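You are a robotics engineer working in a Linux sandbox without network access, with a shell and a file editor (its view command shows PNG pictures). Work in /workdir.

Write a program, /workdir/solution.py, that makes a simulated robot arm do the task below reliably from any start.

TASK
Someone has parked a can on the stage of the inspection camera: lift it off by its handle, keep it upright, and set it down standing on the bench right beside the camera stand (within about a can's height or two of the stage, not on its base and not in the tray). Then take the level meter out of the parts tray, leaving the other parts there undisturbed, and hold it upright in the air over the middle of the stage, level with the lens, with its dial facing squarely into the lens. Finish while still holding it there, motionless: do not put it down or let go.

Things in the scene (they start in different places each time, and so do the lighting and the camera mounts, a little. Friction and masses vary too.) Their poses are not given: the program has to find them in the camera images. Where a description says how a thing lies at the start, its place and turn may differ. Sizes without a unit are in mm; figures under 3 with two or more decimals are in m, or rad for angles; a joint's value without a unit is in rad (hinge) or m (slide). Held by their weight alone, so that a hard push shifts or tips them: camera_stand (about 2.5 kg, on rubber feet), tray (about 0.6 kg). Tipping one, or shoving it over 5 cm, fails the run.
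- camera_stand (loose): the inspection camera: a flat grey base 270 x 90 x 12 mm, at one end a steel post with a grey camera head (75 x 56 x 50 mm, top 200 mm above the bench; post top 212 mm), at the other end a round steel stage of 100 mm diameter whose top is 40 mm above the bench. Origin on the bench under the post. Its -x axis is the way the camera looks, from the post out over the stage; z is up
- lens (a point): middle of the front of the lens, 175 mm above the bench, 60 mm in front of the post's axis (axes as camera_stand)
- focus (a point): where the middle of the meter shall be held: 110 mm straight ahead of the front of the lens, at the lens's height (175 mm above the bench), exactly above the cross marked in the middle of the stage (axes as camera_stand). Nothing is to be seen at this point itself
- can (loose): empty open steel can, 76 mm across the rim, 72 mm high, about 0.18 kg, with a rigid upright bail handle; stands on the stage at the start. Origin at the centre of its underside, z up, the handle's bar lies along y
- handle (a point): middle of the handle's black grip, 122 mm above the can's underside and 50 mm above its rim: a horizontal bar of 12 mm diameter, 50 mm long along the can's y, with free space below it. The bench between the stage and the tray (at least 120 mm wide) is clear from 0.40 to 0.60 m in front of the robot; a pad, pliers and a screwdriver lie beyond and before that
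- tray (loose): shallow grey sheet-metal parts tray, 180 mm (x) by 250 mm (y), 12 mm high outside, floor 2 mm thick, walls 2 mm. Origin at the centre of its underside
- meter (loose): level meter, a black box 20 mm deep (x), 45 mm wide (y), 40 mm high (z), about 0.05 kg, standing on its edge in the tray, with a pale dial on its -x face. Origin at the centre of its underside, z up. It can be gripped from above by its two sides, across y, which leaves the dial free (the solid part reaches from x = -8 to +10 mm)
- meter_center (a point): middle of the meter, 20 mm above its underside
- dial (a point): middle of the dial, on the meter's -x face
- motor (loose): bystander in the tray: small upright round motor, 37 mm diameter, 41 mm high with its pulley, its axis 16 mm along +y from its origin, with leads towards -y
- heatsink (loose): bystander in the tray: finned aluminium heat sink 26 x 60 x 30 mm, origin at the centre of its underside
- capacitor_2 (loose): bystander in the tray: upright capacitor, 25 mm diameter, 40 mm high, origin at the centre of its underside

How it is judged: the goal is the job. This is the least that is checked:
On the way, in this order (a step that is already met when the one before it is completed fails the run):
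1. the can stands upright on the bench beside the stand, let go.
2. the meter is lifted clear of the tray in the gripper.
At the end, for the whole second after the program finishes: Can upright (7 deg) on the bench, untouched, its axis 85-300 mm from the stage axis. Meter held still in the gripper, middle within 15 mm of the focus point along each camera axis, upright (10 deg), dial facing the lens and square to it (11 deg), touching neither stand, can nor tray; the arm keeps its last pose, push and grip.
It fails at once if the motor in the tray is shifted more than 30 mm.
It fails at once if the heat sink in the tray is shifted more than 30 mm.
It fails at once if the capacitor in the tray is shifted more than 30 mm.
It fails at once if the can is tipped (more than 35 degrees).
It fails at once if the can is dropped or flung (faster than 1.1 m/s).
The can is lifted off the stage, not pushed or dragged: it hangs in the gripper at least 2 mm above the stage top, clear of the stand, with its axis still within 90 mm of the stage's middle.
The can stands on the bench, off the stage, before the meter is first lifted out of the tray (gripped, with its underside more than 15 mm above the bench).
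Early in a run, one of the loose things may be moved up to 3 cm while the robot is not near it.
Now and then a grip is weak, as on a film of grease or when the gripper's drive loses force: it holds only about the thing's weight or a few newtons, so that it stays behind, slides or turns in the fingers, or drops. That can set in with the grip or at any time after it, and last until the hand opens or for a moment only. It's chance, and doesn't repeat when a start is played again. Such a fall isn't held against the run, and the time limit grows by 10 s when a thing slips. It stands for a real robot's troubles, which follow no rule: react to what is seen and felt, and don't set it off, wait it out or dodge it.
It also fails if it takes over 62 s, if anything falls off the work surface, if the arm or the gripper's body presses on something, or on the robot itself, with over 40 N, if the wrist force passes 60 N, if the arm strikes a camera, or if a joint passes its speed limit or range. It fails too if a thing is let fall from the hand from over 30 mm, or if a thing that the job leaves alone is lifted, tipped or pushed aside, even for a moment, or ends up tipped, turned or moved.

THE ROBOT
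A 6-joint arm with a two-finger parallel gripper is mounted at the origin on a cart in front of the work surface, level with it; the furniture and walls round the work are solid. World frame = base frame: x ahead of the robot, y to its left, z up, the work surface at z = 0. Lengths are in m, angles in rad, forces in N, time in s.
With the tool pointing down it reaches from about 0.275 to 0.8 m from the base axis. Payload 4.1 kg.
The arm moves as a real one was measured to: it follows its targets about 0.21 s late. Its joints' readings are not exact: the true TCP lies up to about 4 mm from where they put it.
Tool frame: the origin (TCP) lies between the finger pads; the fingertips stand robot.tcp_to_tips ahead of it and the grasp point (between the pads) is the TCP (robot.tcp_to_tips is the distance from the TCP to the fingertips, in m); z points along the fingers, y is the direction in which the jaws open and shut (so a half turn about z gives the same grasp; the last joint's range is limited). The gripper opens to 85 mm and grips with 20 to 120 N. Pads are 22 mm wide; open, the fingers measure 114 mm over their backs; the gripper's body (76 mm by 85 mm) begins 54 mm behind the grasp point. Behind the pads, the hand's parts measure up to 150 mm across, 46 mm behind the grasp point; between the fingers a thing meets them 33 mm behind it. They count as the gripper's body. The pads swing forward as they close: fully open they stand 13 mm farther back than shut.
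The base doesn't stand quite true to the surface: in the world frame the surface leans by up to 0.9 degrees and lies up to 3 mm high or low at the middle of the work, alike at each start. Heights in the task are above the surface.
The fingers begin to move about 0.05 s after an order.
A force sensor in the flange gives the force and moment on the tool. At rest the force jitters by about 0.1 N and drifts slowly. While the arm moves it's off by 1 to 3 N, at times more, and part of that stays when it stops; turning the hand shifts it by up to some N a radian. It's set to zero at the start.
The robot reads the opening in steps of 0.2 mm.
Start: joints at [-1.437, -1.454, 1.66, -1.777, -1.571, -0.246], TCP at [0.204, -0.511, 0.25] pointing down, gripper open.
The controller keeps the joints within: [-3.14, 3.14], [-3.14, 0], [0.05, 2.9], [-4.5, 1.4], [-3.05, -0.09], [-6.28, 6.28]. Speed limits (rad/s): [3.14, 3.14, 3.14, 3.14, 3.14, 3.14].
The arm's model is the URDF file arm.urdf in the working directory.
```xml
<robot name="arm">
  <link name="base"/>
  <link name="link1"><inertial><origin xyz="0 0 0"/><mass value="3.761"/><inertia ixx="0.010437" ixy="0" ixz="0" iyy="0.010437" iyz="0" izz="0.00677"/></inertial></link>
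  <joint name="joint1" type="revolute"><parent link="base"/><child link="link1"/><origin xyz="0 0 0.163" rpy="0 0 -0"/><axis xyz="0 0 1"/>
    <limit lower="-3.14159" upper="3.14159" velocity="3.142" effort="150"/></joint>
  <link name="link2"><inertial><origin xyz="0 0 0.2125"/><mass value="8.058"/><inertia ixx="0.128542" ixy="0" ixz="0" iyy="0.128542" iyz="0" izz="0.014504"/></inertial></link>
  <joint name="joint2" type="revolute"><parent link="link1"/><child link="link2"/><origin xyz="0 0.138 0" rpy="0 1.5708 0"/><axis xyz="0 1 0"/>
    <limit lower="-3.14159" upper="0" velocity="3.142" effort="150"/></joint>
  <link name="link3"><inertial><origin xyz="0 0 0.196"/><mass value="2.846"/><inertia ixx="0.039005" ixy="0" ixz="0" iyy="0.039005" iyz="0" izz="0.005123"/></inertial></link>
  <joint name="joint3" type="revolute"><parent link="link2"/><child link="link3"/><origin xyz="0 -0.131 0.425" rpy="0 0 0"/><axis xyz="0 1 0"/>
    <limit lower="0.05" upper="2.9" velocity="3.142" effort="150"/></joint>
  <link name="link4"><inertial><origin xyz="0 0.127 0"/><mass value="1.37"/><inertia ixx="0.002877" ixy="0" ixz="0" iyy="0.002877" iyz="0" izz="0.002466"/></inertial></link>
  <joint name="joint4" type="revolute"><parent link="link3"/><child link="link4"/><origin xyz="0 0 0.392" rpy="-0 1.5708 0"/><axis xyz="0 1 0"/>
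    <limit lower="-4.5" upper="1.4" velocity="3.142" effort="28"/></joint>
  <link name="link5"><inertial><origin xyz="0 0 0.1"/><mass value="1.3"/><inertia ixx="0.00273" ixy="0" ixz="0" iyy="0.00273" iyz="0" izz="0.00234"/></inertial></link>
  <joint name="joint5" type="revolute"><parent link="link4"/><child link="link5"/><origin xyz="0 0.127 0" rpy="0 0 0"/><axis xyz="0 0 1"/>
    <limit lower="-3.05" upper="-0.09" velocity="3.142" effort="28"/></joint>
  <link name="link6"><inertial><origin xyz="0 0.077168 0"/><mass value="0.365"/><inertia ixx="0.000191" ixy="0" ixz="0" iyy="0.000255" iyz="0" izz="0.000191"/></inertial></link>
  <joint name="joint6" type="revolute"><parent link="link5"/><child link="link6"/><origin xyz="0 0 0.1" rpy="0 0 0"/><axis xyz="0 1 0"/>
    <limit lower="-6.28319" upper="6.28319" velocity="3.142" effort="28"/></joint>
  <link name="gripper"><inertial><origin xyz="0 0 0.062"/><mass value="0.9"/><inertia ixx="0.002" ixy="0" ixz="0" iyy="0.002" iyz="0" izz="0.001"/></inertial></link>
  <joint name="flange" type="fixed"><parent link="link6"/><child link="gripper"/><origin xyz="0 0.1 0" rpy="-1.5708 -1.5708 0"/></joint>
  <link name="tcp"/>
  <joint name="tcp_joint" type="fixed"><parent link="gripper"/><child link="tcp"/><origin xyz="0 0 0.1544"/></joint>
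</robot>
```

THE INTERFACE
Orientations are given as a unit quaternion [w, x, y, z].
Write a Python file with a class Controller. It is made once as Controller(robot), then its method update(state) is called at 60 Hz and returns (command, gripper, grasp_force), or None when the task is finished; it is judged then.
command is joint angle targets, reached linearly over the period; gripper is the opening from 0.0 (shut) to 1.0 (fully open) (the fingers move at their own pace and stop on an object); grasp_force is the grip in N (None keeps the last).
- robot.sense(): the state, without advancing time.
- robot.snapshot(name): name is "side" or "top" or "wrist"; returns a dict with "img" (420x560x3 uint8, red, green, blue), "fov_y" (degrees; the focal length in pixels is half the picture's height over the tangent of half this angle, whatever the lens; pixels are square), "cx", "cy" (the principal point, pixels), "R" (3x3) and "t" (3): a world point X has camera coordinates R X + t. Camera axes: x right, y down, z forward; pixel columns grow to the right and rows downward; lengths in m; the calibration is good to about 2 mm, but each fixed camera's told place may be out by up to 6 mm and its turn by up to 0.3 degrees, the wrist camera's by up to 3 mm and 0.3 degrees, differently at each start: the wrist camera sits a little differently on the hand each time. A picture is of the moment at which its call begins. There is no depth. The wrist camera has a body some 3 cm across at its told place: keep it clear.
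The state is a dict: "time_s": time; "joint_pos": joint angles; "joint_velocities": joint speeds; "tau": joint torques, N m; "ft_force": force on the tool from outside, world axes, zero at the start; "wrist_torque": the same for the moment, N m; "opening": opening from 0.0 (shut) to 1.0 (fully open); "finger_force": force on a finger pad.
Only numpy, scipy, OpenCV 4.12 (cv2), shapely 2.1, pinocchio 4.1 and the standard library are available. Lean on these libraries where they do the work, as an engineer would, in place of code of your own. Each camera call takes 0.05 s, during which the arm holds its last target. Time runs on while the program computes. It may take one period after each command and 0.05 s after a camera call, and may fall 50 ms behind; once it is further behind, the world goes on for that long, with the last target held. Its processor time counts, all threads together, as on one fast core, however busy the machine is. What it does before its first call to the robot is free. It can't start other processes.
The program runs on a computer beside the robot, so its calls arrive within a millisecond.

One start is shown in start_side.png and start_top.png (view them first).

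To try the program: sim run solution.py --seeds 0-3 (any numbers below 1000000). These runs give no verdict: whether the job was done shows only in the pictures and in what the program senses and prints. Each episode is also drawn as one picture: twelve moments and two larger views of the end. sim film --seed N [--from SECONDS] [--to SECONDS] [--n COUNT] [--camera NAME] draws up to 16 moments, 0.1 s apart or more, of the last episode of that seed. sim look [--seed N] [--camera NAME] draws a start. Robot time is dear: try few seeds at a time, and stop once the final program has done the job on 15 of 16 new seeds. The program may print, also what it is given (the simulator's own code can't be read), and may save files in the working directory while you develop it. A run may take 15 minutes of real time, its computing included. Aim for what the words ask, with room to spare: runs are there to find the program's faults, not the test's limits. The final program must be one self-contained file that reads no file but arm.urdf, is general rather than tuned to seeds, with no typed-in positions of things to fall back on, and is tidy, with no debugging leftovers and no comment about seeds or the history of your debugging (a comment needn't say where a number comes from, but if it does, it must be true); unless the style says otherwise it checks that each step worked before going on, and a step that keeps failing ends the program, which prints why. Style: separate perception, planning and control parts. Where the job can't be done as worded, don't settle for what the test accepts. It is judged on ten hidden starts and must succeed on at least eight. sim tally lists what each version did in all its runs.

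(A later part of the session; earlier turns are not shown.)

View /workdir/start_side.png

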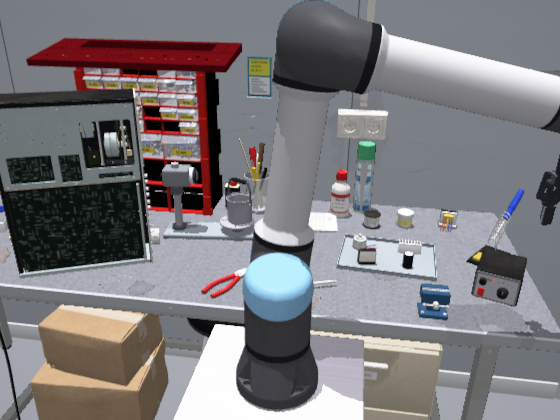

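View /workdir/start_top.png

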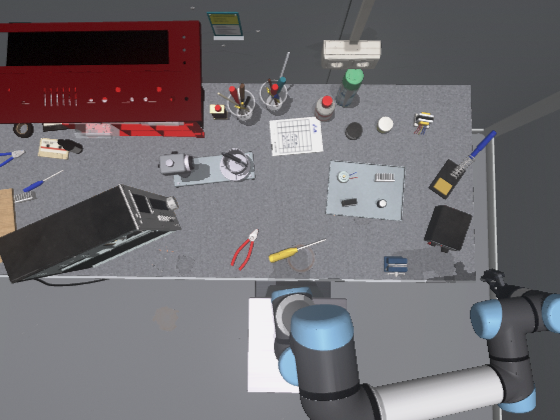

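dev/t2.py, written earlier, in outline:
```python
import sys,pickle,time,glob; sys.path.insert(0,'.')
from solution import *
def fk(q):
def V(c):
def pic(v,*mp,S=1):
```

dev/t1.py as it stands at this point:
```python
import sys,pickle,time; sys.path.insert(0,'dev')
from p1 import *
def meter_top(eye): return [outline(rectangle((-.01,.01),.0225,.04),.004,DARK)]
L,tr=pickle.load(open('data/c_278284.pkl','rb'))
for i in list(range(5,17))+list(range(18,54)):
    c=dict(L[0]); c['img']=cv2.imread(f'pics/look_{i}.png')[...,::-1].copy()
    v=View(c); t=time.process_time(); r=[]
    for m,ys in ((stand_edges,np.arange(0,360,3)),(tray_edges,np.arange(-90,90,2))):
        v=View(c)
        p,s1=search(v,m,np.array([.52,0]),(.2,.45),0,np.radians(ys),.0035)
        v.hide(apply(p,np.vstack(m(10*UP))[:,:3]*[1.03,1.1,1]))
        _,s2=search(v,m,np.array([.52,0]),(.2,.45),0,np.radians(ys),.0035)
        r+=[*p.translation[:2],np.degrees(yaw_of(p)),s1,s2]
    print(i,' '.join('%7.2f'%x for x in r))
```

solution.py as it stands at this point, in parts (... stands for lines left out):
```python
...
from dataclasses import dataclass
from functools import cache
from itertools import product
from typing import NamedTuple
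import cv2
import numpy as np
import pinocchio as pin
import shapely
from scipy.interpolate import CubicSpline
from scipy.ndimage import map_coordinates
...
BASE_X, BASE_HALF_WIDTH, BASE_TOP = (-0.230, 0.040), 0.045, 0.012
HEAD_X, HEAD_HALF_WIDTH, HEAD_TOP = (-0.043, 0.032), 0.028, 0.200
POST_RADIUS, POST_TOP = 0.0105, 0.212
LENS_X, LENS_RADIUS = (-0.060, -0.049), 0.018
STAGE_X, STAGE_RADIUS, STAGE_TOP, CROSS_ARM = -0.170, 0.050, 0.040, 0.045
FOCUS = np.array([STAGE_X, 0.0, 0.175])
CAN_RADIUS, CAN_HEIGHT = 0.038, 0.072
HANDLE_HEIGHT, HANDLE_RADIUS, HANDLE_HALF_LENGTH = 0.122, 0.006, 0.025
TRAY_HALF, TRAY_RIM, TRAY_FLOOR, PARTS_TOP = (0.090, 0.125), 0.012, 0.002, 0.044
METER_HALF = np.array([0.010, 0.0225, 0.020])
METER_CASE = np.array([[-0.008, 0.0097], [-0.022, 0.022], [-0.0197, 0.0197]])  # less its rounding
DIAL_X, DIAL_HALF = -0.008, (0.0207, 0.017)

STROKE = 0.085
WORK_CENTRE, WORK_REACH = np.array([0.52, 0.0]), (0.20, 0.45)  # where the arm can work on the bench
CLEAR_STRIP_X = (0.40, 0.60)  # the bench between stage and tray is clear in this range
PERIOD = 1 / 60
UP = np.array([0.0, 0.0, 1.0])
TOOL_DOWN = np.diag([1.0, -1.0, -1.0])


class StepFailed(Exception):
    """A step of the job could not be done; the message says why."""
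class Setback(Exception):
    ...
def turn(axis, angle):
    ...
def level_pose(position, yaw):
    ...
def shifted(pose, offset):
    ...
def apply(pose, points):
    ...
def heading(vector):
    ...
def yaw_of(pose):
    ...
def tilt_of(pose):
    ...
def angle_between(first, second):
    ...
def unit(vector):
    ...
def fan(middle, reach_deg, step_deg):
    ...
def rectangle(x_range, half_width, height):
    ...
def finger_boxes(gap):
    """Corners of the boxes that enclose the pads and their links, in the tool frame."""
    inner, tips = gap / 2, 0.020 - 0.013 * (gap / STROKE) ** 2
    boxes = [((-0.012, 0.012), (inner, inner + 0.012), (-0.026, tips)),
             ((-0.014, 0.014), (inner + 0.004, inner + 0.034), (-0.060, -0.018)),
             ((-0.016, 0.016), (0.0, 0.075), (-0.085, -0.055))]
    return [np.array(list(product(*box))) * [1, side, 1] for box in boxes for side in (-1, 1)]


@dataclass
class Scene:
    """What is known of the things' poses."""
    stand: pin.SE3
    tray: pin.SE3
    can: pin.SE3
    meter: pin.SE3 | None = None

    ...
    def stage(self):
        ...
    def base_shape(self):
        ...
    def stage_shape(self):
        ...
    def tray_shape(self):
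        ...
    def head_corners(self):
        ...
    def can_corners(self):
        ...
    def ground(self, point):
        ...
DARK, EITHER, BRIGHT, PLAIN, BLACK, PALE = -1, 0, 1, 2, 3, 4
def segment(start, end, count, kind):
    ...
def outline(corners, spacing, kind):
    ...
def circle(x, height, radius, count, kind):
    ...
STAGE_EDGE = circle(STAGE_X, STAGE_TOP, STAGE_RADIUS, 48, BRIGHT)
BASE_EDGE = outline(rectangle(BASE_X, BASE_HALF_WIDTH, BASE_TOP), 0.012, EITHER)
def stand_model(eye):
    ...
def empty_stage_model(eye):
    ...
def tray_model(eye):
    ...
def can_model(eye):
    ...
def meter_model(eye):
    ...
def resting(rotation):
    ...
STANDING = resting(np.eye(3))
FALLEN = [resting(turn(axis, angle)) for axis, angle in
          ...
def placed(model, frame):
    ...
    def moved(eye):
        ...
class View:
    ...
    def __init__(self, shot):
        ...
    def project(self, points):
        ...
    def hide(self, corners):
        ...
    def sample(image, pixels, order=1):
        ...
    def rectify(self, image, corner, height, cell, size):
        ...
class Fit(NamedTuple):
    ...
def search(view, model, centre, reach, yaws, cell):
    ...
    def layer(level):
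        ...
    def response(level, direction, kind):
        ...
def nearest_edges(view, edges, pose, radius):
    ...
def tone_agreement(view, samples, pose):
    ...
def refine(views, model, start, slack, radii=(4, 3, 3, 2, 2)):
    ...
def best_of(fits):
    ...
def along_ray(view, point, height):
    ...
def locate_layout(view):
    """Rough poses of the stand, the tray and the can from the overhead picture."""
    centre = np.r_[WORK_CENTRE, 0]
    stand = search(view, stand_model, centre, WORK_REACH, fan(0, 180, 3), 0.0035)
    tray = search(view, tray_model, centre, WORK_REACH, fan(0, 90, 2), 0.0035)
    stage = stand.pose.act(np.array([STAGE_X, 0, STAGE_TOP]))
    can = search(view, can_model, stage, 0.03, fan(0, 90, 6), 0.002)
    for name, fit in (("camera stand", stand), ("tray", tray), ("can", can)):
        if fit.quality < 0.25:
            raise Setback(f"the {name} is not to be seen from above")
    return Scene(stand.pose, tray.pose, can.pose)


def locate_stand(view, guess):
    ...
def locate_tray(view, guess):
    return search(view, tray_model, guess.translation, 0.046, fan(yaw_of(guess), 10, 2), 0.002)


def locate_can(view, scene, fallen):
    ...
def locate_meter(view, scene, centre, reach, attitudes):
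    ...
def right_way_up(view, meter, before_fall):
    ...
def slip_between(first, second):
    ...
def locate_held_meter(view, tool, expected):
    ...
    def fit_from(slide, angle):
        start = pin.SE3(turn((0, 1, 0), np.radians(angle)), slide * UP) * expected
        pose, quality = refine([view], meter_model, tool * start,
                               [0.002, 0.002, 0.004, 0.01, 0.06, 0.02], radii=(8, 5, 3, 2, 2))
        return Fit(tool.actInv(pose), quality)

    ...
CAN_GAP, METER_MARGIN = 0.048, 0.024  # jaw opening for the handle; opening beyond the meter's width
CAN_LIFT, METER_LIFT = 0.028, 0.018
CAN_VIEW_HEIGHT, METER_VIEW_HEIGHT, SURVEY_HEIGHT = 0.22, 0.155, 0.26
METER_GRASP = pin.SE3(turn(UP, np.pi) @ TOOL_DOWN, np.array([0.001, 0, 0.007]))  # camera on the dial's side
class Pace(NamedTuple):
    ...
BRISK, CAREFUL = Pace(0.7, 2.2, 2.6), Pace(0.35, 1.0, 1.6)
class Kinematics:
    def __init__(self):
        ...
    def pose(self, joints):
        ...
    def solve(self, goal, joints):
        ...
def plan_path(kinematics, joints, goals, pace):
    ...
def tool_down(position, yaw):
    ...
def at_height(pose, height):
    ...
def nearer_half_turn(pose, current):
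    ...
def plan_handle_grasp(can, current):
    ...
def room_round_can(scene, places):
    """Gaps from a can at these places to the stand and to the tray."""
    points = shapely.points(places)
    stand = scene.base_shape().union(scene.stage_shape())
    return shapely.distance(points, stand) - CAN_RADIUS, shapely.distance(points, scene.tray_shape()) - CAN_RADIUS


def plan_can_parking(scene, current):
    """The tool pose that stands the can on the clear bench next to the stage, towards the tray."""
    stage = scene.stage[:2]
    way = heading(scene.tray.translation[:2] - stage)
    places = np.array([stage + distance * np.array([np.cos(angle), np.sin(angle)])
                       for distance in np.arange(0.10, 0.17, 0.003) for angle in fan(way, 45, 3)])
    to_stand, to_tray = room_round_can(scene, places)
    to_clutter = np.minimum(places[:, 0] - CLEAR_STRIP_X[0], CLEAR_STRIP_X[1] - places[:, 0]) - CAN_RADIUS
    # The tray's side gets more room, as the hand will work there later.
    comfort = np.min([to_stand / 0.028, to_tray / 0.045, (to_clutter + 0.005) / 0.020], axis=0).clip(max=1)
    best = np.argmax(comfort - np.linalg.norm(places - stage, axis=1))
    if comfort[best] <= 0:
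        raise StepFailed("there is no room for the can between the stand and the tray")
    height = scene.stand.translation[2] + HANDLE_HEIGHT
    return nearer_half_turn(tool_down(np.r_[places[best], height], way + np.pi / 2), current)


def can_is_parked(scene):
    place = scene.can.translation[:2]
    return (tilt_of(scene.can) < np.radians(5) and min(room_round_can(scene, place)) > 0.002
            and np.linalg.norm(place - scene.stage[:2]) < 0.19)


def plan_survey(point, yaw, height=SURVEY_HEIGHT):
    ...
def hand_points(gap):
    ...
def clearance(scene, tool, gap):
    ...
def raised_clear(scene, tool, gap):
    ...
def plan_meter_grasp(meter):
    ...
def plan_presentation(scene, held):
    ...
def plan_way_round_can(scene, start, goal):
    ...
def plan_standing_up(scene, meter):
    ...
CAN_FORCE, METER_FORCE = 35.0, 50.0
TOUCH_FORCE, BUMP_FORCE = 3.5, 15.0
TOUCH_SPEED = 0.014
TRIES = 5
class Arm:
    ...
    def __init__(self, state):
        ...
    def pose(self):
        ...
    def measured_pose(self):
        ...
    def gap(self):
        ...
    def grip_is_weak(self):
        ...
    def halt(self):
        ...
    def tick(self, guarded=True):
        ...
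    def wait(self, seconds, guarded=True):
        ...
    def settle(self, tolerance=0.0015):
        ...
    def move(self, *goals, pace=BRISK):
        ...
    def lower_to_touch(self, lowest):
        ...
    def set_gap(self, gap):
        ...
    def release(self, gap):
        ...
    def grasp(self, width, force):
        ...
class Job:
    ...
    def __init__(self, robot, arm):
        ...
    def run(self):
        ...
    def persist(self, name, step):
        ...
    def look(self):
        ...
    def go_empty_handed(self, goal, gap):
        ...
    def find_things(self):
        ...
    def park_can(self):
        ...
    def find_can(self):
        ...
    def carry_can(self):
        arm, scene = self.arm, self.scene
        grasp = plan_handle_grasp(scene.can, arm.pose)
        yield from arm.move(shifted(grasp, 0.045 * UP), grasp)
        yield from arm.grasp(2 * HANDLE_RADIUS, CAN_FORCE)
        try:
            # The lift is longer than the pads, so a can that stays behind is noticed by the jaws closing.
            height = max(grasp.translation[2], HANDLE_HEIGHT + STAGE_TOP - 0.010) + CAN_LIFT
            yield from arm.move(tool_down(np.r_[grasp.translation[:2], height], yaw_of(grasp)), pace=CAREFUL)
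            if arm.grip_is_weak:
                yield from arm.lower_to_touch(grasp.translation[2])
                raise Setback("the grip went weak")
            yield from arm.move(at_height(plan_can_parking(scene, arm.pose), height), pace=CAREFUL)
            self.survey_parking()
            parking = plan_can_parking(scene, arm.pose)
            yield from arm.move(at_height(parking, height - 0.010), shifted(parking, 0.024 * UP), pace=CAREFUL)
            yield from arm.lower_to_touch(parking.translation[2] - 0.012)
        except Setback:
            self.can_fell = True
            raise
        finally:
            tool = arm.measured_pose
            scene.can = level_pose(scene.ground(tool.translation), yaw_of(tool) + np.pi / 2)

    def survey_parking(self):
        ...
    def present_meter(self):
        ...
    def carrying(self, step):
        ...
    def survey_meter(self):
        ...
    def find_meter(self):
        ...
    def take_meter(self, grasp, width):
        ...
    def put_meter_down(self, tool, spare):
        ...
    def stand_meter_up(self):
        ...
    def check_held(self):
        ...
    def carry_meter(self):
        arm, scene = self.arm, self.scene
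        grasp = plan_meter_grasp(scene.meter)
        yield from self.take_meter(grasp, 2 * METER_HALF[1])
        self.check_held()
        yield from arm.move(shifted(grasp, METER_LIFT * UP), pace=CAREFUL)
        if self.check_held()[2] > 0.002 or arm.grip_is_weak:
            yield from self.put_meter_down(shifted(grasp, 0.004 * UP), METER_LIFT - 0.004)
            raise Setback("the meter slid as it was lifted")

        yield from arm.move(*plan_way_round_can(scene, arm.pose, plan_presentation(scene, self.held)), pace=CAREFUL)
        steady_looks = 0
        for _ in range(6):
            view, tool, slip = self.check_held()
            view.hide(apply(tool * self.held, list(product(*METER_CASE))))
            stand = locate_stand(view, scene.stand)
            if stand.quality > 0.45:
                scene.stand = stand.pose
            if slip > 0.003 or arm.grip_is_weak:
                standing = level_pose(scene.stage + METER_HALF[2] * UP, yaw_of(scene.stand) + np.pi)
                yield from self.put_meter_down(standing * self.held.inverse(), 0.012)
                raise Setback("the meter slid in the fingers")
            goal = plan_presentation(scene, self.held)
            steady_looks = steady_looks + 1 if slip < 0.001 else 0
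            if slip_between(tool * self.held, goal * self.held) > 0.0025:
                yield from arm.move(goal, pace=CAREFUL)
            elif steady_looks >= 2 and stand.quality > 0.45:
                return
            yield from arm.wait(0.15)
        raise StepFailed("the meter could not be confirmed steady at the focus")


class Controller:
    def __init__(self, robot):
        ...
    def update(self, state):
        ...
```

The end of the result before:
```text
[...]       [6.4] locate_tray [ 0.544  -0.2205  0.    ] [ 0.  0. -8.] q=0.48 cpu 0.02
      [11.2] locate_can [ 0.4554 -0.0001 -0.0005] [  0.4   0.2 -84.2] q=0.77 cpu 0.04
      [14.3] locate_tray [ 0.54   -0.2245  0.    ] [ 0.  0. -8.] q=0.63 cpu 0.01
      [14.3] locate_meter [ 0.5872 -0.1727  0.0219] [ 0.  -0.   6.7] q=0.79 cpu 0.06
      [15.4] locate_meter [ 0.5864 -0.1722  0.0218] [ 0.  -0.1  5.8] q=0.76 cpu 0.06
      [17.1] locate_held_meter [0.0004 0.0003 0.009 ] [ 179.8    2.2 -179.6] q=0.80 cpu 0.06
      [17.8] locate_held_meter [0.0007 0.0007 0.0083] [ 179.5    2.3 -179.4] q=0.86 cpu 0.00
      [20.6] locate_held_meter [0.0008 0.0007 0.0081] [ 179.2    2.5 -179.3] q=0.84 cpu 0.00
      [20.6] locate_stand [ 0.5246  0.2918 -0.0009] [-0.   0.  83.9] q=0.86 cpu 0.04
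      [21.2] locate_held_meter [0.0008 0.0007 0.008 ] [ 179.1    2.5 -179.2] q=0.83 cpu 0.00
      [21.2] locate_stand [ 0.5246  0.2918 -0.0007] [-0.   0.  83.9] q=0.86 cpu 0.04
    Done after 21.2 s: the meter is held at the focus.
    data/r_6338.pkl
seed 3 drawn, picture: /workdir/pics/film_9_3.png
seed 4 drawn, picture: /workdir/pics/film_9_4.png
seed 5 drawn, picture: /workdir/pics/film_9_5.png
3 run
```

```bash
cd /workdir; python3 - <<'E'
import sys; sys.path.insert(0,'dev')
from t2 import *
L,tr=pickle.load(open('data/r_6341.pkl','rb')); W=[V(c) for c in L]
s=locate_layout(W[0]); print(s.stage,s.tray.translation,yaw_of(s.tray),s.base_shape().distance(s.tray_shape()),s.stage_shape().distance(s.tray_shape()))
cv2.imwrite('m.png',np.hstack([pic(W[0],(stand_model,s.stand),(tray_model,s.tray),S=3)[200:1040,400:1400],pic(W[1],(stand_model,s.stand),(tray_model,s.tray),S=2)]))
E
```

View /workdir/m.png

View /workdir/pics/film_9_3.png

```text
[0.4952 0.1487 0.04  ] [ 0.457 -0.098  0.   ] -0.03490658503988659 0.05599357337870065 0.07292666520349018
```

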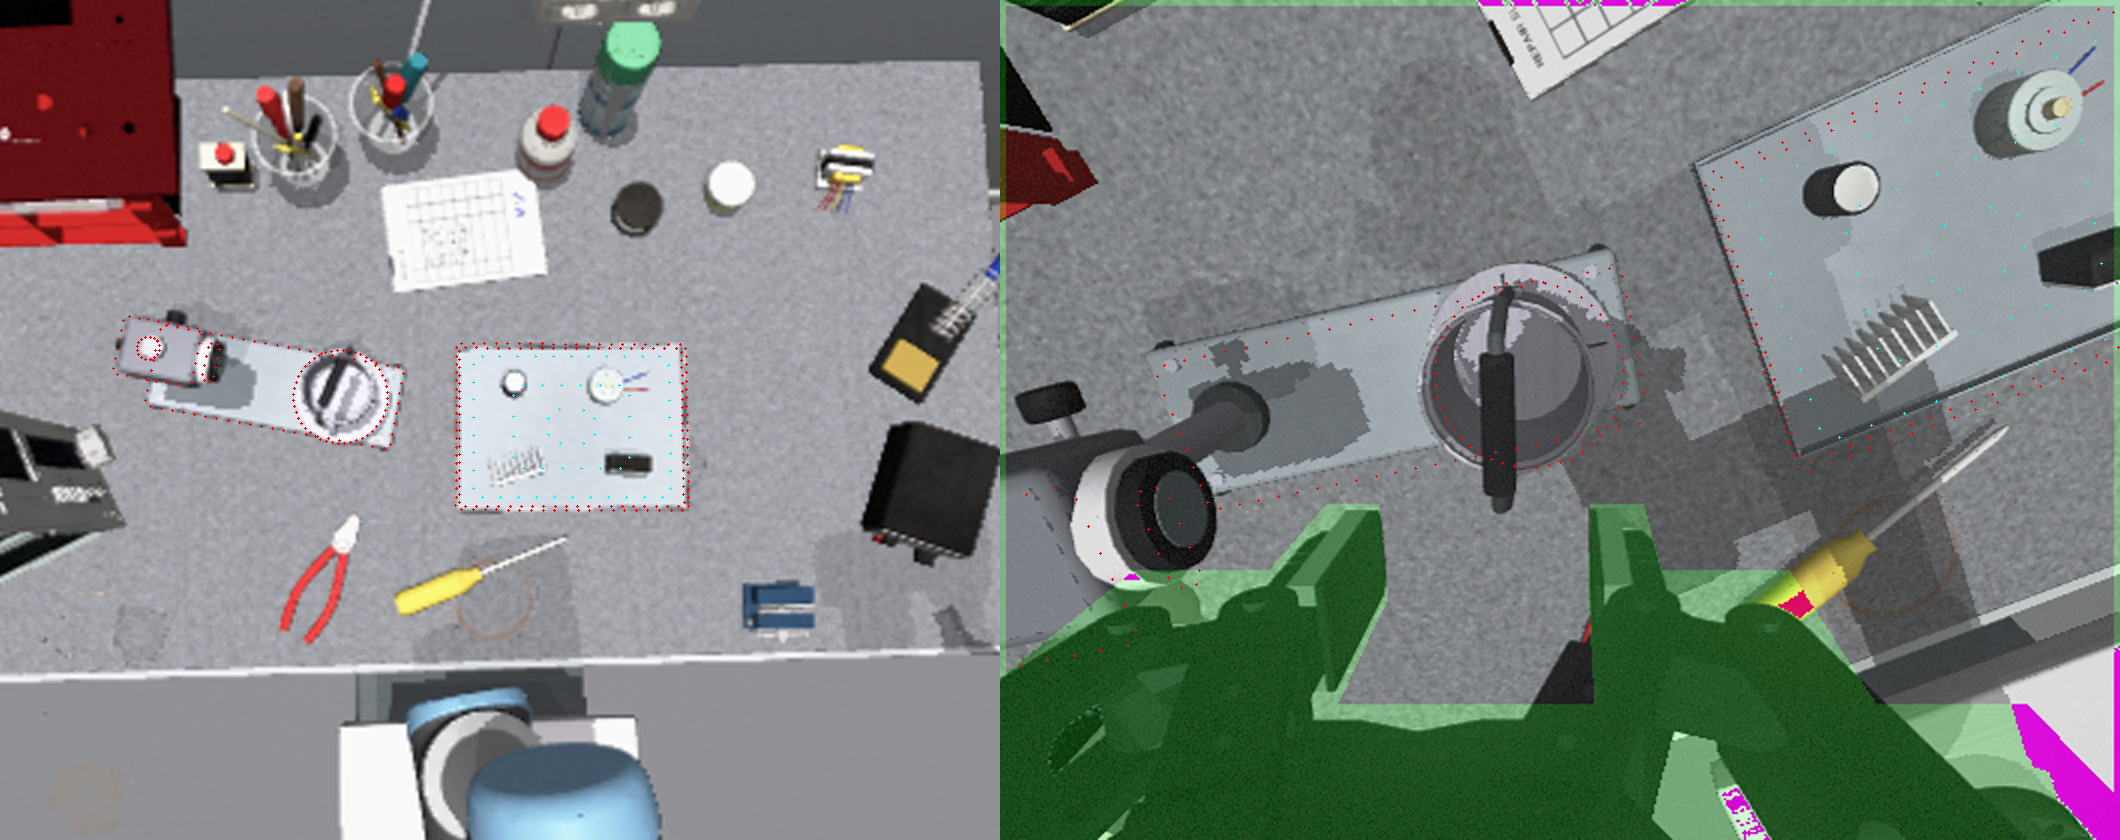

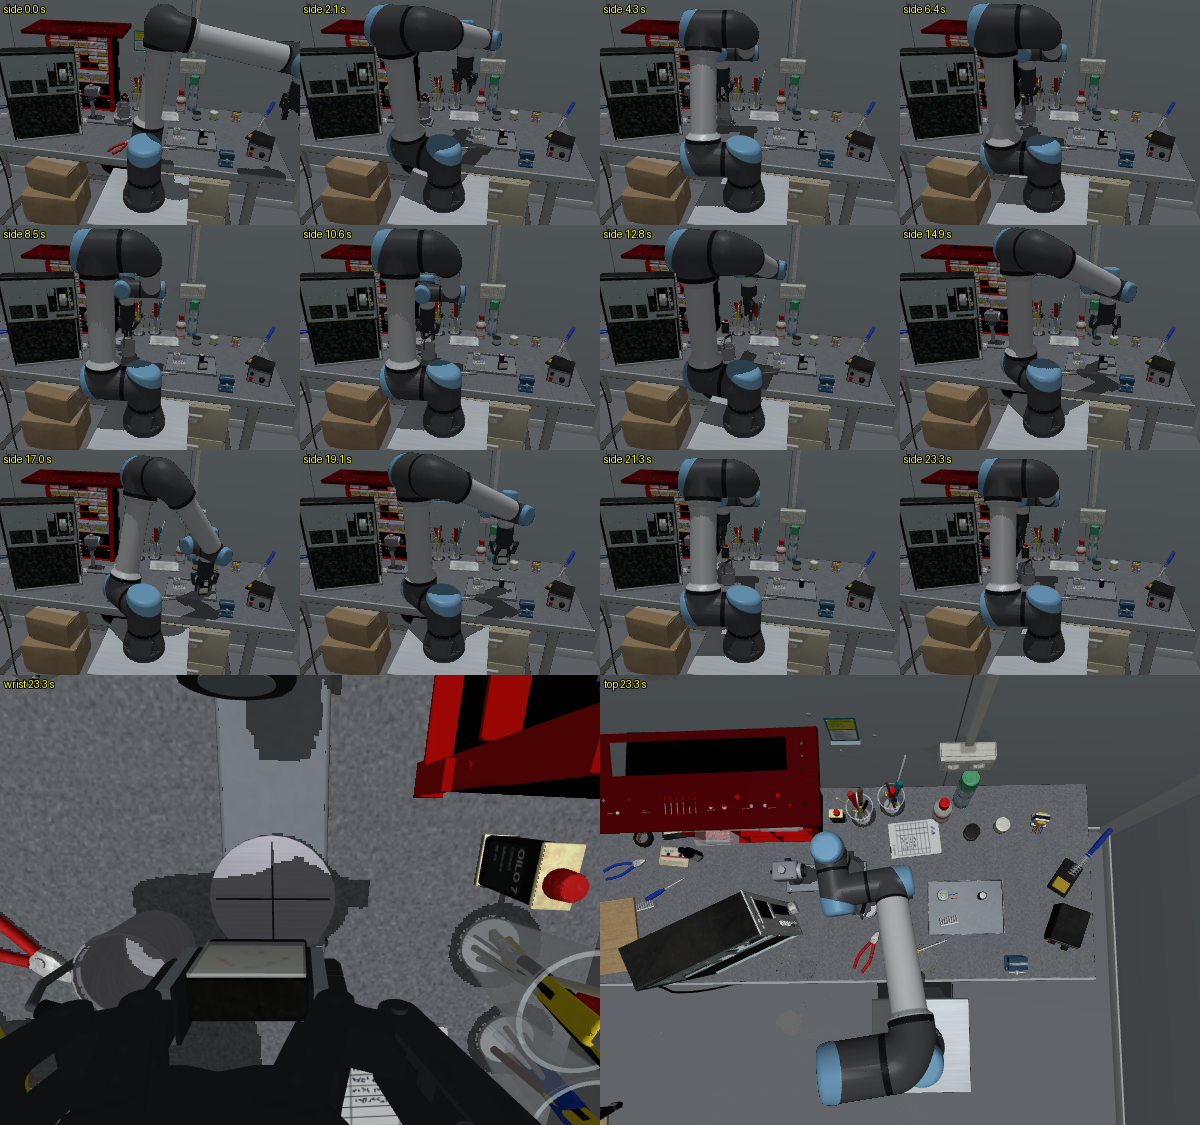

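```bash
cd /workdir; python3 - <<'E'
s=open('solution.py').read()
s=s.replace("CLEAR_STRIP_X = (0.40, 0.60)  # the bench between stage and tray is clear in this range\n","")
s=s.replace("    can: pin.SE3\n    meter:","    can: pin.SE3\n    clutter: shapely.Geometry | None = None  # whatever else lies on the bench round the stage\n    meter:")
s=s.replace('''    return Scene(stand.pose, tray.pose, can.pose)
''','''    scene = Scene(stand.pose, tray.pose, can.pose)
    scene.clutter = locate_clutter(view, scene)
    return scene


def locate_clutter(view, scene):
    """Points round the stage that are too bright, black or colourful to be bench or its shadow."""
    cell, reach = 0.003, 0.27
    corner = scene.stage[:2] - reach
    plane = view.rectify(view.colour, corner, 0, cell, [round(2 * reach / cell)] * 2).astype(np.float32)
    gray, colourful = plane.mean(axis=2), np.ptp(plane, axis=2) / (plane.max(axis=2) + 20)
    bench = np.median(gray)
    odd = (gray > 1.27 * bench) | (gray < 0.35 * bench) | (colourful > 0.25)
    _, labels, stats, _ = cv2.connectedComponentsWithStats(odd.astype(np.uint8))
    rows, columns = np.nonzero(odd & (stats[labels, cv2.CC_STAT_AREA] >= 5))
    points = corner + cell * np.c_[columns, rows]
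    known = shapely.union_all([scene.base_shape().buffer(0.012), scene.stage_shape().buffer(0.018),
                               scene.tray_shape().buffer(0.012)])
    return shapely.MultiPoint(points[~shapely.contains_xy(known, points)])
''')
a=s.index("def plan_can_parking"); b=s.index("def can_is_parked")
s=s[:a]+'''def plan_can_parking(scene, current):
    """The tool pose that stands the can on free bench next to the stage, if possible towards the tray."""
    stage = scene.stage[:2]
    distances, swings = (grid.ravel() for grid in np.meshgrid(np.arange(0.10, 0.17, 0.004), fan(0, 102, 3)))
    angles = heading(scene.tray.translation[:2] - stage) + swings
    places = stage + distances[:, None] * np.c_[np.cos(angles), np.sin(angles)]
    to_stand, to_tray = room_round_can(scene, places)
    to_clutter = np.nan_to_num(shapely.distance(shapely.points(places), scene.clutter), nan=1) - CAN_RADIUS
    # The tray's side gets more room, as the hand will work there later.
    comfort = np.min([to_stand / 0.025, to_tray / 0.040, to_clutter / 0.030], axis=0).clip(max=1)
    travel = np.linalg.norm(places - current.translation[:2], axis=1)
    best = np.argmax(comfort - 2 * distances - travel - 0.1 * np.abs(swings))
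    if comfort[best] <= 0:
        raise StepFailed("there is no room for the can beside the stage")
    height = scene.stand.translation[2] + HANDLE_HEIGHT
    return nearer_half_turn(tool_down(np.r_[places[best], height], angles[best] + np.pi / 2), current)


'''+s[b:]
s=s.replace('''        yield from arm.move(shifted(grasp, 0.045 * UP), grasp)
''','''        parking = plan_can_parking(scene, grasp)
        yield from arm.move(shifted(grasp, 0.045 * UP), grasp)
''').replace("at_height(plan_can_parking(scene, arm.pose), height), pace","at_height(parking, height), pace")
s=s.replace("at_height(parking, height - 0.010), shifted","at_height(parking, height), shifted")
s=s.replace("guess.translation, 0.046, fan","guess.translation, 0.06, fan")
open('solution.py','w').write(s)
E
cat > dev/t3.py <<'E'
import sys; sys.path.insert(0,'dev')
from t2 import *
L,tr=pickle.load(open('data/c_278284.pkl','rb')); out=[]
for i in list(range(5,17))+list(range(18,54)):
    v=View(dict(L[0],img=cv2.imread(f'pics/look_{i}.png')[...,::-1].copy()))
    s=locate_layout(v); t=time.process_time(); p=plan_can_parking(s,tool_down(s.stage,0)).translation; t=time.process_time()-t
    print(i,s.tray.translation[:2],'gap %.3f'%s.base_shape().distance(s.tray_shape()),p[:2],np.array(room_round_can(s,p[:2])),'%.3f %.3f %.2f'%(s.clutter.distance(shapely.Point(p[:2]))-.038,np.linalg.norm((p-s.stage)[:2]),t))
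    im=v.colour[...,::-1].copy()
    for q in v.project(np.c_[shapely.get_coordinates(s.clutter),np.zeros(len(s.clutter.geoms))]): im[int(round(q[1])),int(round(q[0]))]=(255,0,255)
    cv2.polylines(im,[np.rint(v.project(circle(0,0,.038,20,0)[:,:3]+[p[0],p[1],0])).astype(np.int32)],True,(0,255,0))
    out.append(cv2.resize(im[100:270,170:370],None,fx=1.25,fy=1.25))
cv2.imwrite('m.png',np.vstack([np.hstack(out[i:i+8]) for i in range(0,48,8)]))
E
python3 dev/t3.py
```

View /workdir/m.png

```text
5 [ 0.527  -0.2345] gap 0.142 [ 0.5002 -0.0177] [0.026  0.0409] 0.096 0.128 0.04
6 [ 0.5445 -0.168 ] gap 0.179 [0.576  0.0745] [0.0263 0.0767] 0.043 0.136 0.07
7 [ 0.5095 -0.154 ] gap 0.112 [0.4112 0.064 ] [0.0255 0.0479] 0.034 0.136 0.05
8 [ 0.478  -0.1575] gap 0.192 [0.5625 0.1001] [0.0254 0.0916] 0.041 0.128 0.08
9 [ 0.4605 -0.0875] gap 0.055 [0.6018 0.1733] [0.028 0.106] 0.030 0.116 0.05
10 [ 0.555 -0.21 ] gap 0.137 [ 0.522  -0.0022] [0.024  0.0382] 0.079 0.124 0.05
11 [ 0.513 -0.217] gap 0.148 [0.5051 0.0038] [0.0255 0.0558] 0.108 0.124 0.04
12 [ 0.478  -0.1995] gap 0.114 [0.5943 0.0194] [0.0248 0.064 ] 0.031 0.128 0.04
13 [ 0.457  -0.2135] gap 0.150 [ 0.5235 -0.0018] [0.0262 0.0509] 0.075 0.128 0.05
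14 [ 0.541  -0.2695] gap 0.183 [ 0.5257 -0.0012] [0.0254 0.0936] 0.078 0.124 0.05
15 [ 0.5095 -0.1295] gap 0.039 [0.3909 0.0918] [0.0201 0.0598] 0.024 0.108 0.04
16 [ 0.5445 -0.2555] gap 0.158 [ 0.4339 -0.035 ] [0.0251 0.0621] 0.073 0.128 0.03
18 [ 0.506  -0.1855] gap 0.051 [0.4017 0.0184] [0.024  0.0386] 0.032 0.112 0.03
19 [ 0.5585 -0.14  ] gap 0.031 [0.4024 0.0543] [0.02   0.0601] 0.025 0.108 0.04
20 [ 0.52  -0.217] gap 0.107 [ 0.5601 -0.0149] [0.0255 0.043 ] 0.032 0.132 0.04
21 [ 0.5095 -0.1995] gap 0.118 [ 0.4345 -0.0049] [0.0255 0.0416] 0.063 0.124 0.03
22 [ 0.5165 -0.154 ] gap 0.021 [0.3927 0.0609] [0.02   0.0643] 0.025 0.108 0.03
23 [ 0.548  -0.2065] gap 0.124 [0.4489 0.0686] [0.0266 0.1183] 0.044 0.116 0.05
24 [ 0.5375 -0.1995] gap 0.107 [ 0.4609 -0.0057] [0.0263 0.0396] 0.086 0.132 0.05
25 [ 0.506  -0.1575] gap 0.081 [0.5654 0.0493] [0.0262 0.0457] 0.029 0.120 0.04
26 [ 0.5025 -0.1645] gap 0.046 [0.5816 0.0424] [0.0198 0.0489] 0.022 0.112 0.03
27 [ 0.506  -0.1015] gap 0.111 [0.6067 0.1728] [0.028  0.1067] 0.033 0.116 0.05
28 [ 0.4745 -0.1645] gap 0.217 [0.5442 0.1143] [0.0252 0.1242] 0.038 0.128 0.08
29 [ 0.464  -0.0805] gap 0.032 [0.5924 0.1588] [0.0257 0.0865] 0.031 0.116 0.03
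30 [ 0.4885 -0.259 ] gap 0.191 [ 0.4874 -0.0033] [0.0259 0.0925] 0.102 0.124 0.04
31 [ 0.499  -0.2345] gap 0.097 [0.4081 0.0327] [0.0241 0.116 ] 0.031 0.112 0.03
32 [ 0.464  -0.1575] gap 0.184 [0.5449 0.0861] [0.0254 0.0857] 0.043 0.128 0.07
33 [ 0.5445 -0.1995] gap 0.135 [0.5454 0.0076] [0.0249 0.0411] 0.071 0.124 0.04
34 [ 0.548 -0.161] gap 0.107 [0.57   0.0625] [0.0258 0.0533] 0.032 0.120 0.04
35 [ 0.4745 -0.1925] gap 0.093 [0.4204 0.0616] [0.027  0.0942] 0.051 0.116 0.05
36 [ 0.492 -0.217] gap 0.152 [ 0.4843 -0.0032] [0.026  0.0508] 0.096 0.124 0.04
37 [ 0.5375 -0.175 ] gap 0.021 [0.4321 0.0106] [0.0259 0.0445] 0.054 0.116 0.03
38 [ 0.485 -0.168] gap 0.242 [0.5287 0.1415] [0.0255 0.1447] 0.068 0.124 0.07
39 [ 0.5305 -0.2205] gap 0.257 [0.5278 0.1059] [0.0252 0.158 ] 0.050 0.124 0.07
40 [ 0.5515 -0.252 ] gap 0.218 [0.5238 0.0272] [0.0258 0.1173] 0.095 0.124 0.04
41 [ 0.534 -0.175] gap 0.066 [0.4184 0.0327] [0.0281 0.0457] 0.054 0.116 0.04
42 [ 0.4185 -0.231 ] gap 0.096 [0.4005 0.0122] [0.0256 0.0794] 0.047 0.116 0.04
43 [ 0.5235 -0.196 ] gap 0.194 [0.5468 0.0639] [0.0252 0.0931] 0.037 0.124 0.08
44 [ 0.5165 -0.273 ] gap 0.132 [ 0.4954 -0.0607] [0.025  0.0402] 0.099 0.124 0.03
45 [ 0.485  -0.2555] gap 0.130 [ 0.4775 -0.0523] [0.025  0.0399] 0.092 0.136 0.04
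46 [ 0.443  -0.2625] gap 0.184 [ 0.4504 -0.0096] [0.0254 0.0842] 0.089 0.124 0.04
47 [ 0.492 -0.105] gap 0.058 [0.4237 0.0952] [0.0263 0.0471] 0.036 0.116 0.06
48 [ 0.4955 -0.2205] gap 0.194 [0.5087 0.0459] [0.0254 0.097 ] 0.070 0.124 0.05
49 [ 0.4885 -0.21  ] gap 0.166 [0.5656 0.0403] [0.026  0.0711] 0.044 0.128 0.06
50 [ 0.5165 -0.2485] gap 0.160 [ 0.5411 -0.02  ] [0.0257 0.0662] 0.066 0.128 0.04
51 [ 0.4745 -0.224 ] gap 0.214 [0.4955 0.1326] [0.026  0.1872] 0.086 0.116 0.06
52 [ 0.5305 -0.2625] gap 0.131 [0.4681 0.0085] [0.0263 0.11  ] 0.085 0.116 0.04
53 [ 0.527  -0.1925] gap 0.082 [ 0.4084 -0.0126] [0.0233 0.0377] 0.031 0.136 0.04
```

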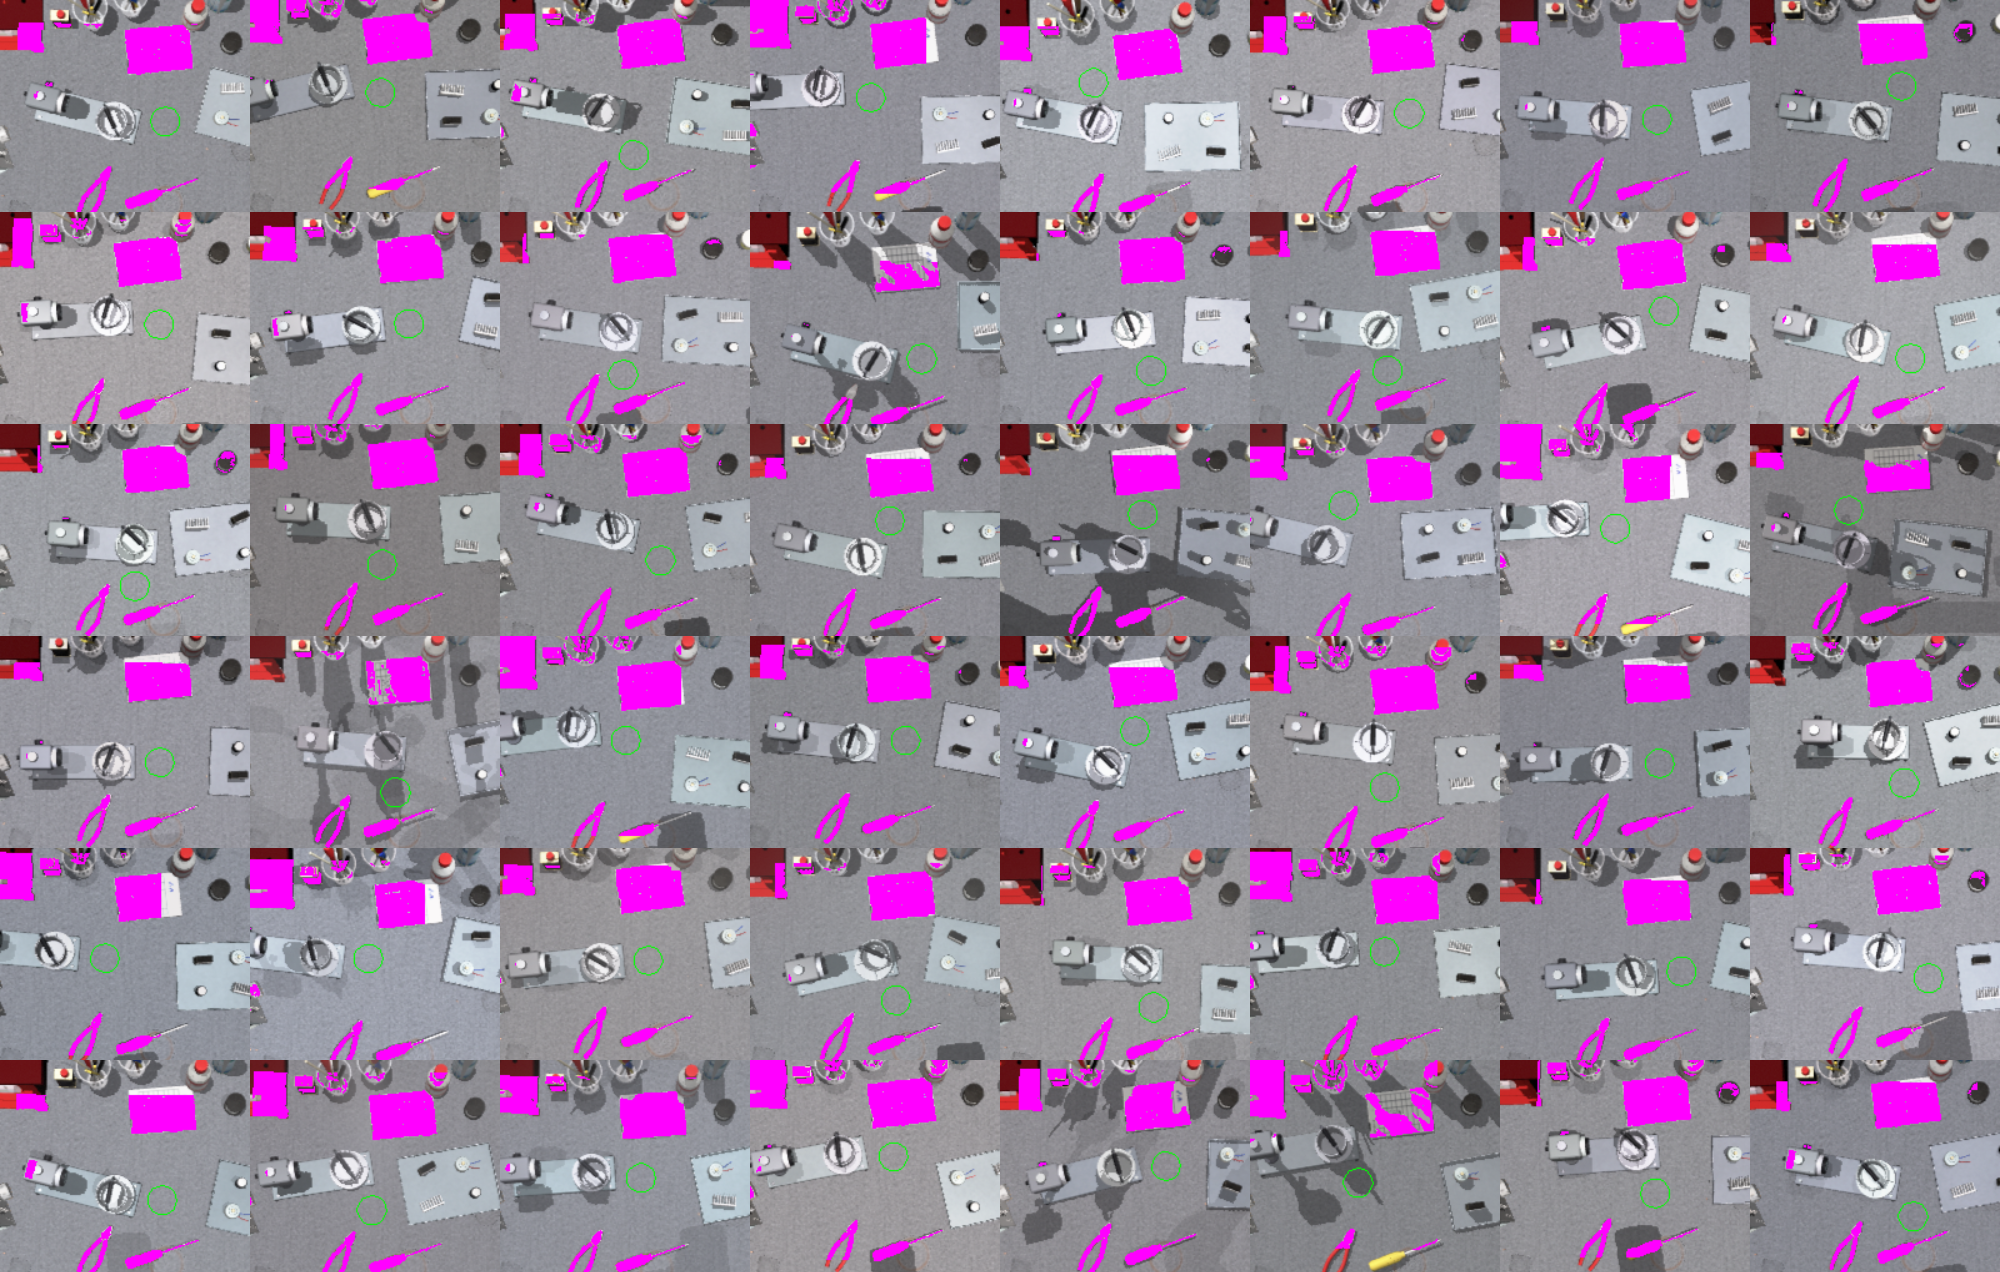

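```bash
cd /workdir; python3 - <<'E'
s=open('solution.py').read()
s=s.replace("bench = np.median(gray)","bench = np.percentile(gray, 62)")
s=s.replace("[0.002, 0.002, 0.004, 0.01, 0.06, 0.02]","[0.002, 0.002, 0.004, 0.003, 0.06, 0.005]")
s=s.replace('''        self.check_held()
        yield from arm.move(shifted(grasp, METER_LIFT''','''        # The meter still stands level here, so any lean seen now is the fit's own bias.
        self.check_held()
        bias = pin.SE3(self.held.rotation.T @ METER_GRASP.rotation.T, np.zeros(3))
        yield from arm.move(shifted(grasp, METER_LIFT''')
s=s.replace("plan_presentation(scene, self.held)), pace","plan_presentation(scene, self.held * bias)), pace").replace("goal = plan_presentation(scene, self.held)","goal = plan_presentation(scene, self.held * bias)").replace("standing * self.held.inverse()","standing * (self.held * bias).inverse()")
open('solution.py','w').write(s)
E
cat >> dev/hook.py <<'E'
def inject(s,st,c):
    a=s.arm; L=s.left
    if 't0' not in L and a.held_gap and (a.held_gap>.03)==(L['what']=='meter'): L['t0']=st['time_s']; L['gap']=a.held_gap
    if 't0' in L and st['time_s']>L['t0']+L['after']:
        if 'said' not in L: L['said']=1; print('  INJECT',st['time_s'],a.measured_pose.translation)
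        if st['time_s']>L['t0']+L['after']+L.get('for',.3): s.left=None
        return c[0],(L['gap']+.002)/STROKE,c[2]
    return c
E
cat > dev/go.sh <<'E'
#!/bin/bash
# usage: go.sh seeds [inject dict]
cd /workdir; f=dev/run_$$.py; cat solution.py dev/hook.py > $f; [ -n "$2" ] && echo "INJECT=$2" >> $f; sim run $f --seeds $1; rm $f
E
chmod +x dev/go.sh; dev/go.sh 4,23,25,45
cat > dev/t4.py <<'E'
import sys; sys.path.insert(0,'dev')
from t2 import *
L,tr=pickle.load(open('data/c_278284.pkl','rb')); out=[]
for i in list(range(5,17))+list(range(18,54)):
    v=View(dict(L[0],img=cv2.imread(f'pics/look_{i}.png')[...,::-1].copy())); c=np.r_[WORK_CENTRE,0]
    f=search(v,tray_model,c,WORK_REACH,fan(0,90,2),.0035); v.hide(apply(f.pose,np.vstack(tray_model(UP))[:,:3]*1.05)); g=search(v,tray_model,c,WORK_REACH,fan(0,90,2),.0035)
    print('%.2f %.2f %.2f'%(f.quality-g.quality,f.quality,g.quality),i,g.pose.translation)
E
python3 dev/t4.py | sort -n | head
```

```text
seed 4: ran (21.52 s, 0.63 s of it while the program computed)
  peaks (forces smoothed over 0.04 s; joint_speed as a share of its limit): {'wrist_N': 5.61, 'joint_speed': 0.7}
  printed:
      [2.8] locate_can [0.5067 0.1491 0.04  ] [ 0.  -0.6 65.7] q=0.62 cpu 0.05
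      [6.9] locate_stand [ 0.5386  0.314  -0.0019] [-0.1 -0.1 78.3] q=0.76 cpu 0.03
      [6.9] locate_tray [ 0.473 -0.096  0.   ] [ 0. -0.  0.] q=0.29 cpu 0.02
      [11.3] locate_can [ 0.6218  0.158  -0.0003] [ 0.6 -0.6  5. ] q=0.67 cpu 0.04
      [13.3] locate_tray [ 0.467 -0.102  0.   ] [ 0. -0.  0.] q=0.71 cpu 0.01
      [13.3] locate_meter [ 0.4261 -0.1597  0.0214] [  0.    0.  174.1] q=0.88 cpu 0.06
      [14.4] locate_meter [ 0.4226 -0.1599  0.0211] [ 0.  -0.2 -5.7] q=0.71 cpu 0.06
      [16.2] locate_held_meter [0.0008 0.0001 0.0098] [ 180.     2.2 -180. ] q=0.81 cpu 0.07
      [16.9] locate_held_meter [0.0008 0.     0.0099] [ 179.9    2.3 -179.9] q=0.83 cpu 0.00
      [19.9] locate_held_meter [0.0008 0.0001 0.0097] [ 179.9    2.4 -180. ] q=0.81 cpu 0.00
      [19.9] locate_stand [ 0.5377  0.3134 -0.0018] [ 0.   0.  78.3] q=0.82 cpu 0.04
      [20.1] locate_held_meter [0.0007 0.     0.0098] [ 179.8    2.3 -180. ] q=0.84 cpu 0.00
      [20.1] locate_stand [ 0.5376  0.3135 -0.0016] [ 0.   0.  78.3] q=0.80 cpu 0.04
    Done after 20.1 s: the meter is held at the focus.
    data/r_6341.pkl
seed 23: ran (22.1 s, 0.62 s of it while the program computed)
  peaks (forces smoothed over 0.04 s; joint_speed as a share of its limit): {'wrist_N': 7.15, 'joint_speed': 0.66}
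  printed:
      [2.8] locate_can [0.4543 0.1288 0.0401] [ 0.4 -0.3 70.6] q=0.58 cpu 0.05
      [6.8] locate_stand [0.4938 0.293  0.0029] [-0.1  0.  79. ] q=0.76 cpu 0.04
      [6.8] locate_tray [ 0.451  -0.0985  0.    ] [ 0.  0. -4.] q=0.28 cpu 0.01
      [11.5] locate_can [0.5777 0.1403 0.0011] [ 1.  -0.3  6. ] q=0.63 cpu 0.04
      [13.6] locate_tray [ 0.453  -0.1045  0.    ] [ 0.  0. -4.] q=0.57 cpu 0.01
      [13.6] locate_meter [ 0.4852 -0.1651  0.0216] [ 0.  -0.1 -8.4] q=0.70 cpu 0.06
      [14.6] locate_meter [ 0.4841 -0.1646  0.0222] [ 0.  -0.1 -9.8] q=0.68 cpu 0.06
      [16.4] locate_held_meter [0.0017 0.0005 0.0063] [180.    2.2 179.9] q=0.90 cpu 0.00
      [17.1] locate_held_meter [0.0016 0.0004 0.0064] [179.9   2.3 179.8] q=0.91 cpu 0.01
      [20.0] locate_held_meter [0.0019 0.0004 0.0059] [179.9   2.4 179.7] q=0.85 cpu 0.01
      [20.0] locate_stand [0.4961 0.2895 0.0034] [ 0.   0.  78.4] q=0.80 cpu 0.04
      [20.6] locate_held_meter [0.002  0.0003 0.0058] [179.9   2.4 179.7] q=0.84 cpu 0.00
      [20.6] locate_stand [0.4952 0.2896 0.0034] [-0.   0.  78.8] q=0.81 cpu 0.04
    Done after 20.6 s: the meter is held at the focus.
    data/r_2115.pkl
seed 25: ran (23.02 s, 0.61 s of it while the program computed)
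  peaks (forces smoothed over 0.04 s; joint_speed as a share of its limit): {'wrist_N': 10.97, 'joint_speed': 0.76}
  printed:
      [3.0] locate_can [0.5025 0.0397 0.04  ] [  1.1  -0.5 -49.9] q=0.63 cpu 0.04
      [7.1] locate_stand [0.5067 0.2206 0.0029] [-0.1  0.  86.5] q=0.90 cpu 0.04
      [7.1] locate_tray [ 0.4905 -0.2525  0.    ] [ 0. -0. 16.] q=0.19 cpu 0.02
      [12.0] locate_can [0.3865 0.0114 0.    ] [ 0.4 -0.9 19.6] q=0.70 cpu 0.04
      [14.1] locate_tray [ 0.4945 -0.2665  0.    ] [ 0. -0. 12.] q=0.54 cpu 0.01
      [14.1] locate_meter [ 0.5248 -0.1967  0.0215] [-0.  -0.1 12.9] q=0.76 cpu 0.06
      [15.2] locate_meter [ 0.5246 -0.1957  0.0219] [ 0.  -0.2 13.4] q=0.75 cpu 0.06
      [17.0] locate_held_meter [ 0.0005 -0.0013  0.0087] [ 179.9    1.9 -179.9] q=0.76 cpu 0.07
      [17.7] locate_held_meter [ 0.0004 -0.0015  0.0089] [ 179.9    2.  -179.8] q=0.75 cpu 0.00
      [20.8] locate_held_meter [ 0.0004 -0.0012  0.0088] [ 179.8    2.  -179.7] q=0.83 cpu 0.00
      [20.8] locate_stand [0.5021 0.2177 0.0008] [-0.1  0.  86.1] q=0.90 cpu 0.05
      [21.6] locate_held_meter [ 0.0004 -0.0012  0.0088] [ 179.8    2.  -179.7] q=0.85 cpu 0.00
      [21.6] locate_stand [0.5022 0.2175 0.0005] [-0.1  0.1 86.1] q=0.89 cpu 0.04
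    Done after 21.6 s: the meter is held at the focus.
    data/r_2935.pkl
seed 45: ran (23.97 s, 0.69 s of it while the program computed)
  peaks (forces smoothed over 0.04 s; joint_speed as a share of its limit): {'wrist_N': 8.23, 'joint_speed': 0.77}
  printed:
      [3.4] locate_can [0.5968 0.1852 0.04  ] [  1.   -0.2 -55.2] q=0.63 cpu 0.04
      [7.8] locate_stand [0.5714 0.3552 0.0022] [-0.   0.  99.1] q=0.86 cpu 0.04
      [7.8] locate_tray [ 0.4145 -0.2375  0.    ] [ 0. -0. 18.] q=0.17 cpu 0.01
      [12.7] locate_can [ 0.5008  0.1201 -0.    ] [ 0.4 -0.8 34.9] q=0.71 cpu 0.04
      [15.0] locate_tray [ 0.4825 -0.2335  0.    ] [ 0. -0. 10.] q=0.59 cpu 0.02
      [15.0] locate_meter [ 0.4343 -0.1831  0.0214] [ 0.  -0.1  8.3] q=0.78 cpu 0.06
      [16.1] locate_meter [ 0.4333 -0.1834  0.0212] [ 0.  -0.1  8.3] q=0.66 cpu 0.06
      [17.9] locate_held_meter [ 0.001  -0.0001  0.0086] [ 180.     2.2 -179.9] q=0.80 cpu 0.00
      [18.6] locate_held_meter [ 0.0009 -0.      0.0087] [ 180.     2.3 -179.7] q=0.76 cpu 0.00
      [21.9] locate_held_meter [ 0.001  -0.0001  0.0085] [ 179.9    2.5 -179.6] q=0.86 cpu 0.00
      [21.9] locate_stand [0.5721 0.3516 0.0015] [-0.   0.  98.8] q=0.79 cpu 0.03
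      [22.5] locate_held_meter [ 0.001  -0.      0.0083] [ 179.9    2.5 -179.5] q=0.86 cpu 0.00
      [22.5] locate_stand [0.572  0.3515 0.0016] [-0.   0.  98.8] q=0.79 cpu 0.03
    Done after 22.5 s: the meter is held at the focus.
    data/r_5100.pkl
seed 4 drawn, picture: /workdir/pics/film_13_4.png
seed 23 drawn, picture: /workdir/pics/film_13_23.png
seed 25 drawn, picture: /workdir/pics/film_13_25.png
seed 45 drawn, picture: /workdir/pics/film_13_45.png
4 run
0.02 0.34 0.31 31 [0.429 0.105 0.   ]
0.04 0.35 0.31 29 [ 0.317 -0.441  0.   ]
0.08 0.40 0.32 26 [0.6425 0.028  0.    ]
0.09 0.38 0.29 24 [ 0.3205 -0.2625  0.    ]
0.09 0.40 0.31 13 [0.632 0.021 0.   ]
0.09 0.42 0.33 51 [0.6635 0.238  0.    ]
0.10 0.41 0.31 27 [0.5935 0.2695 0.    ]
0.11 0.39 0.28 10 [0.6075 0.2415 0.    ]
0.11 0.40 0.29 33 [0.6145 0.1715 0.    ]
0.11 0.43 0.32 41 [0.632 0.021 0.   ]
```

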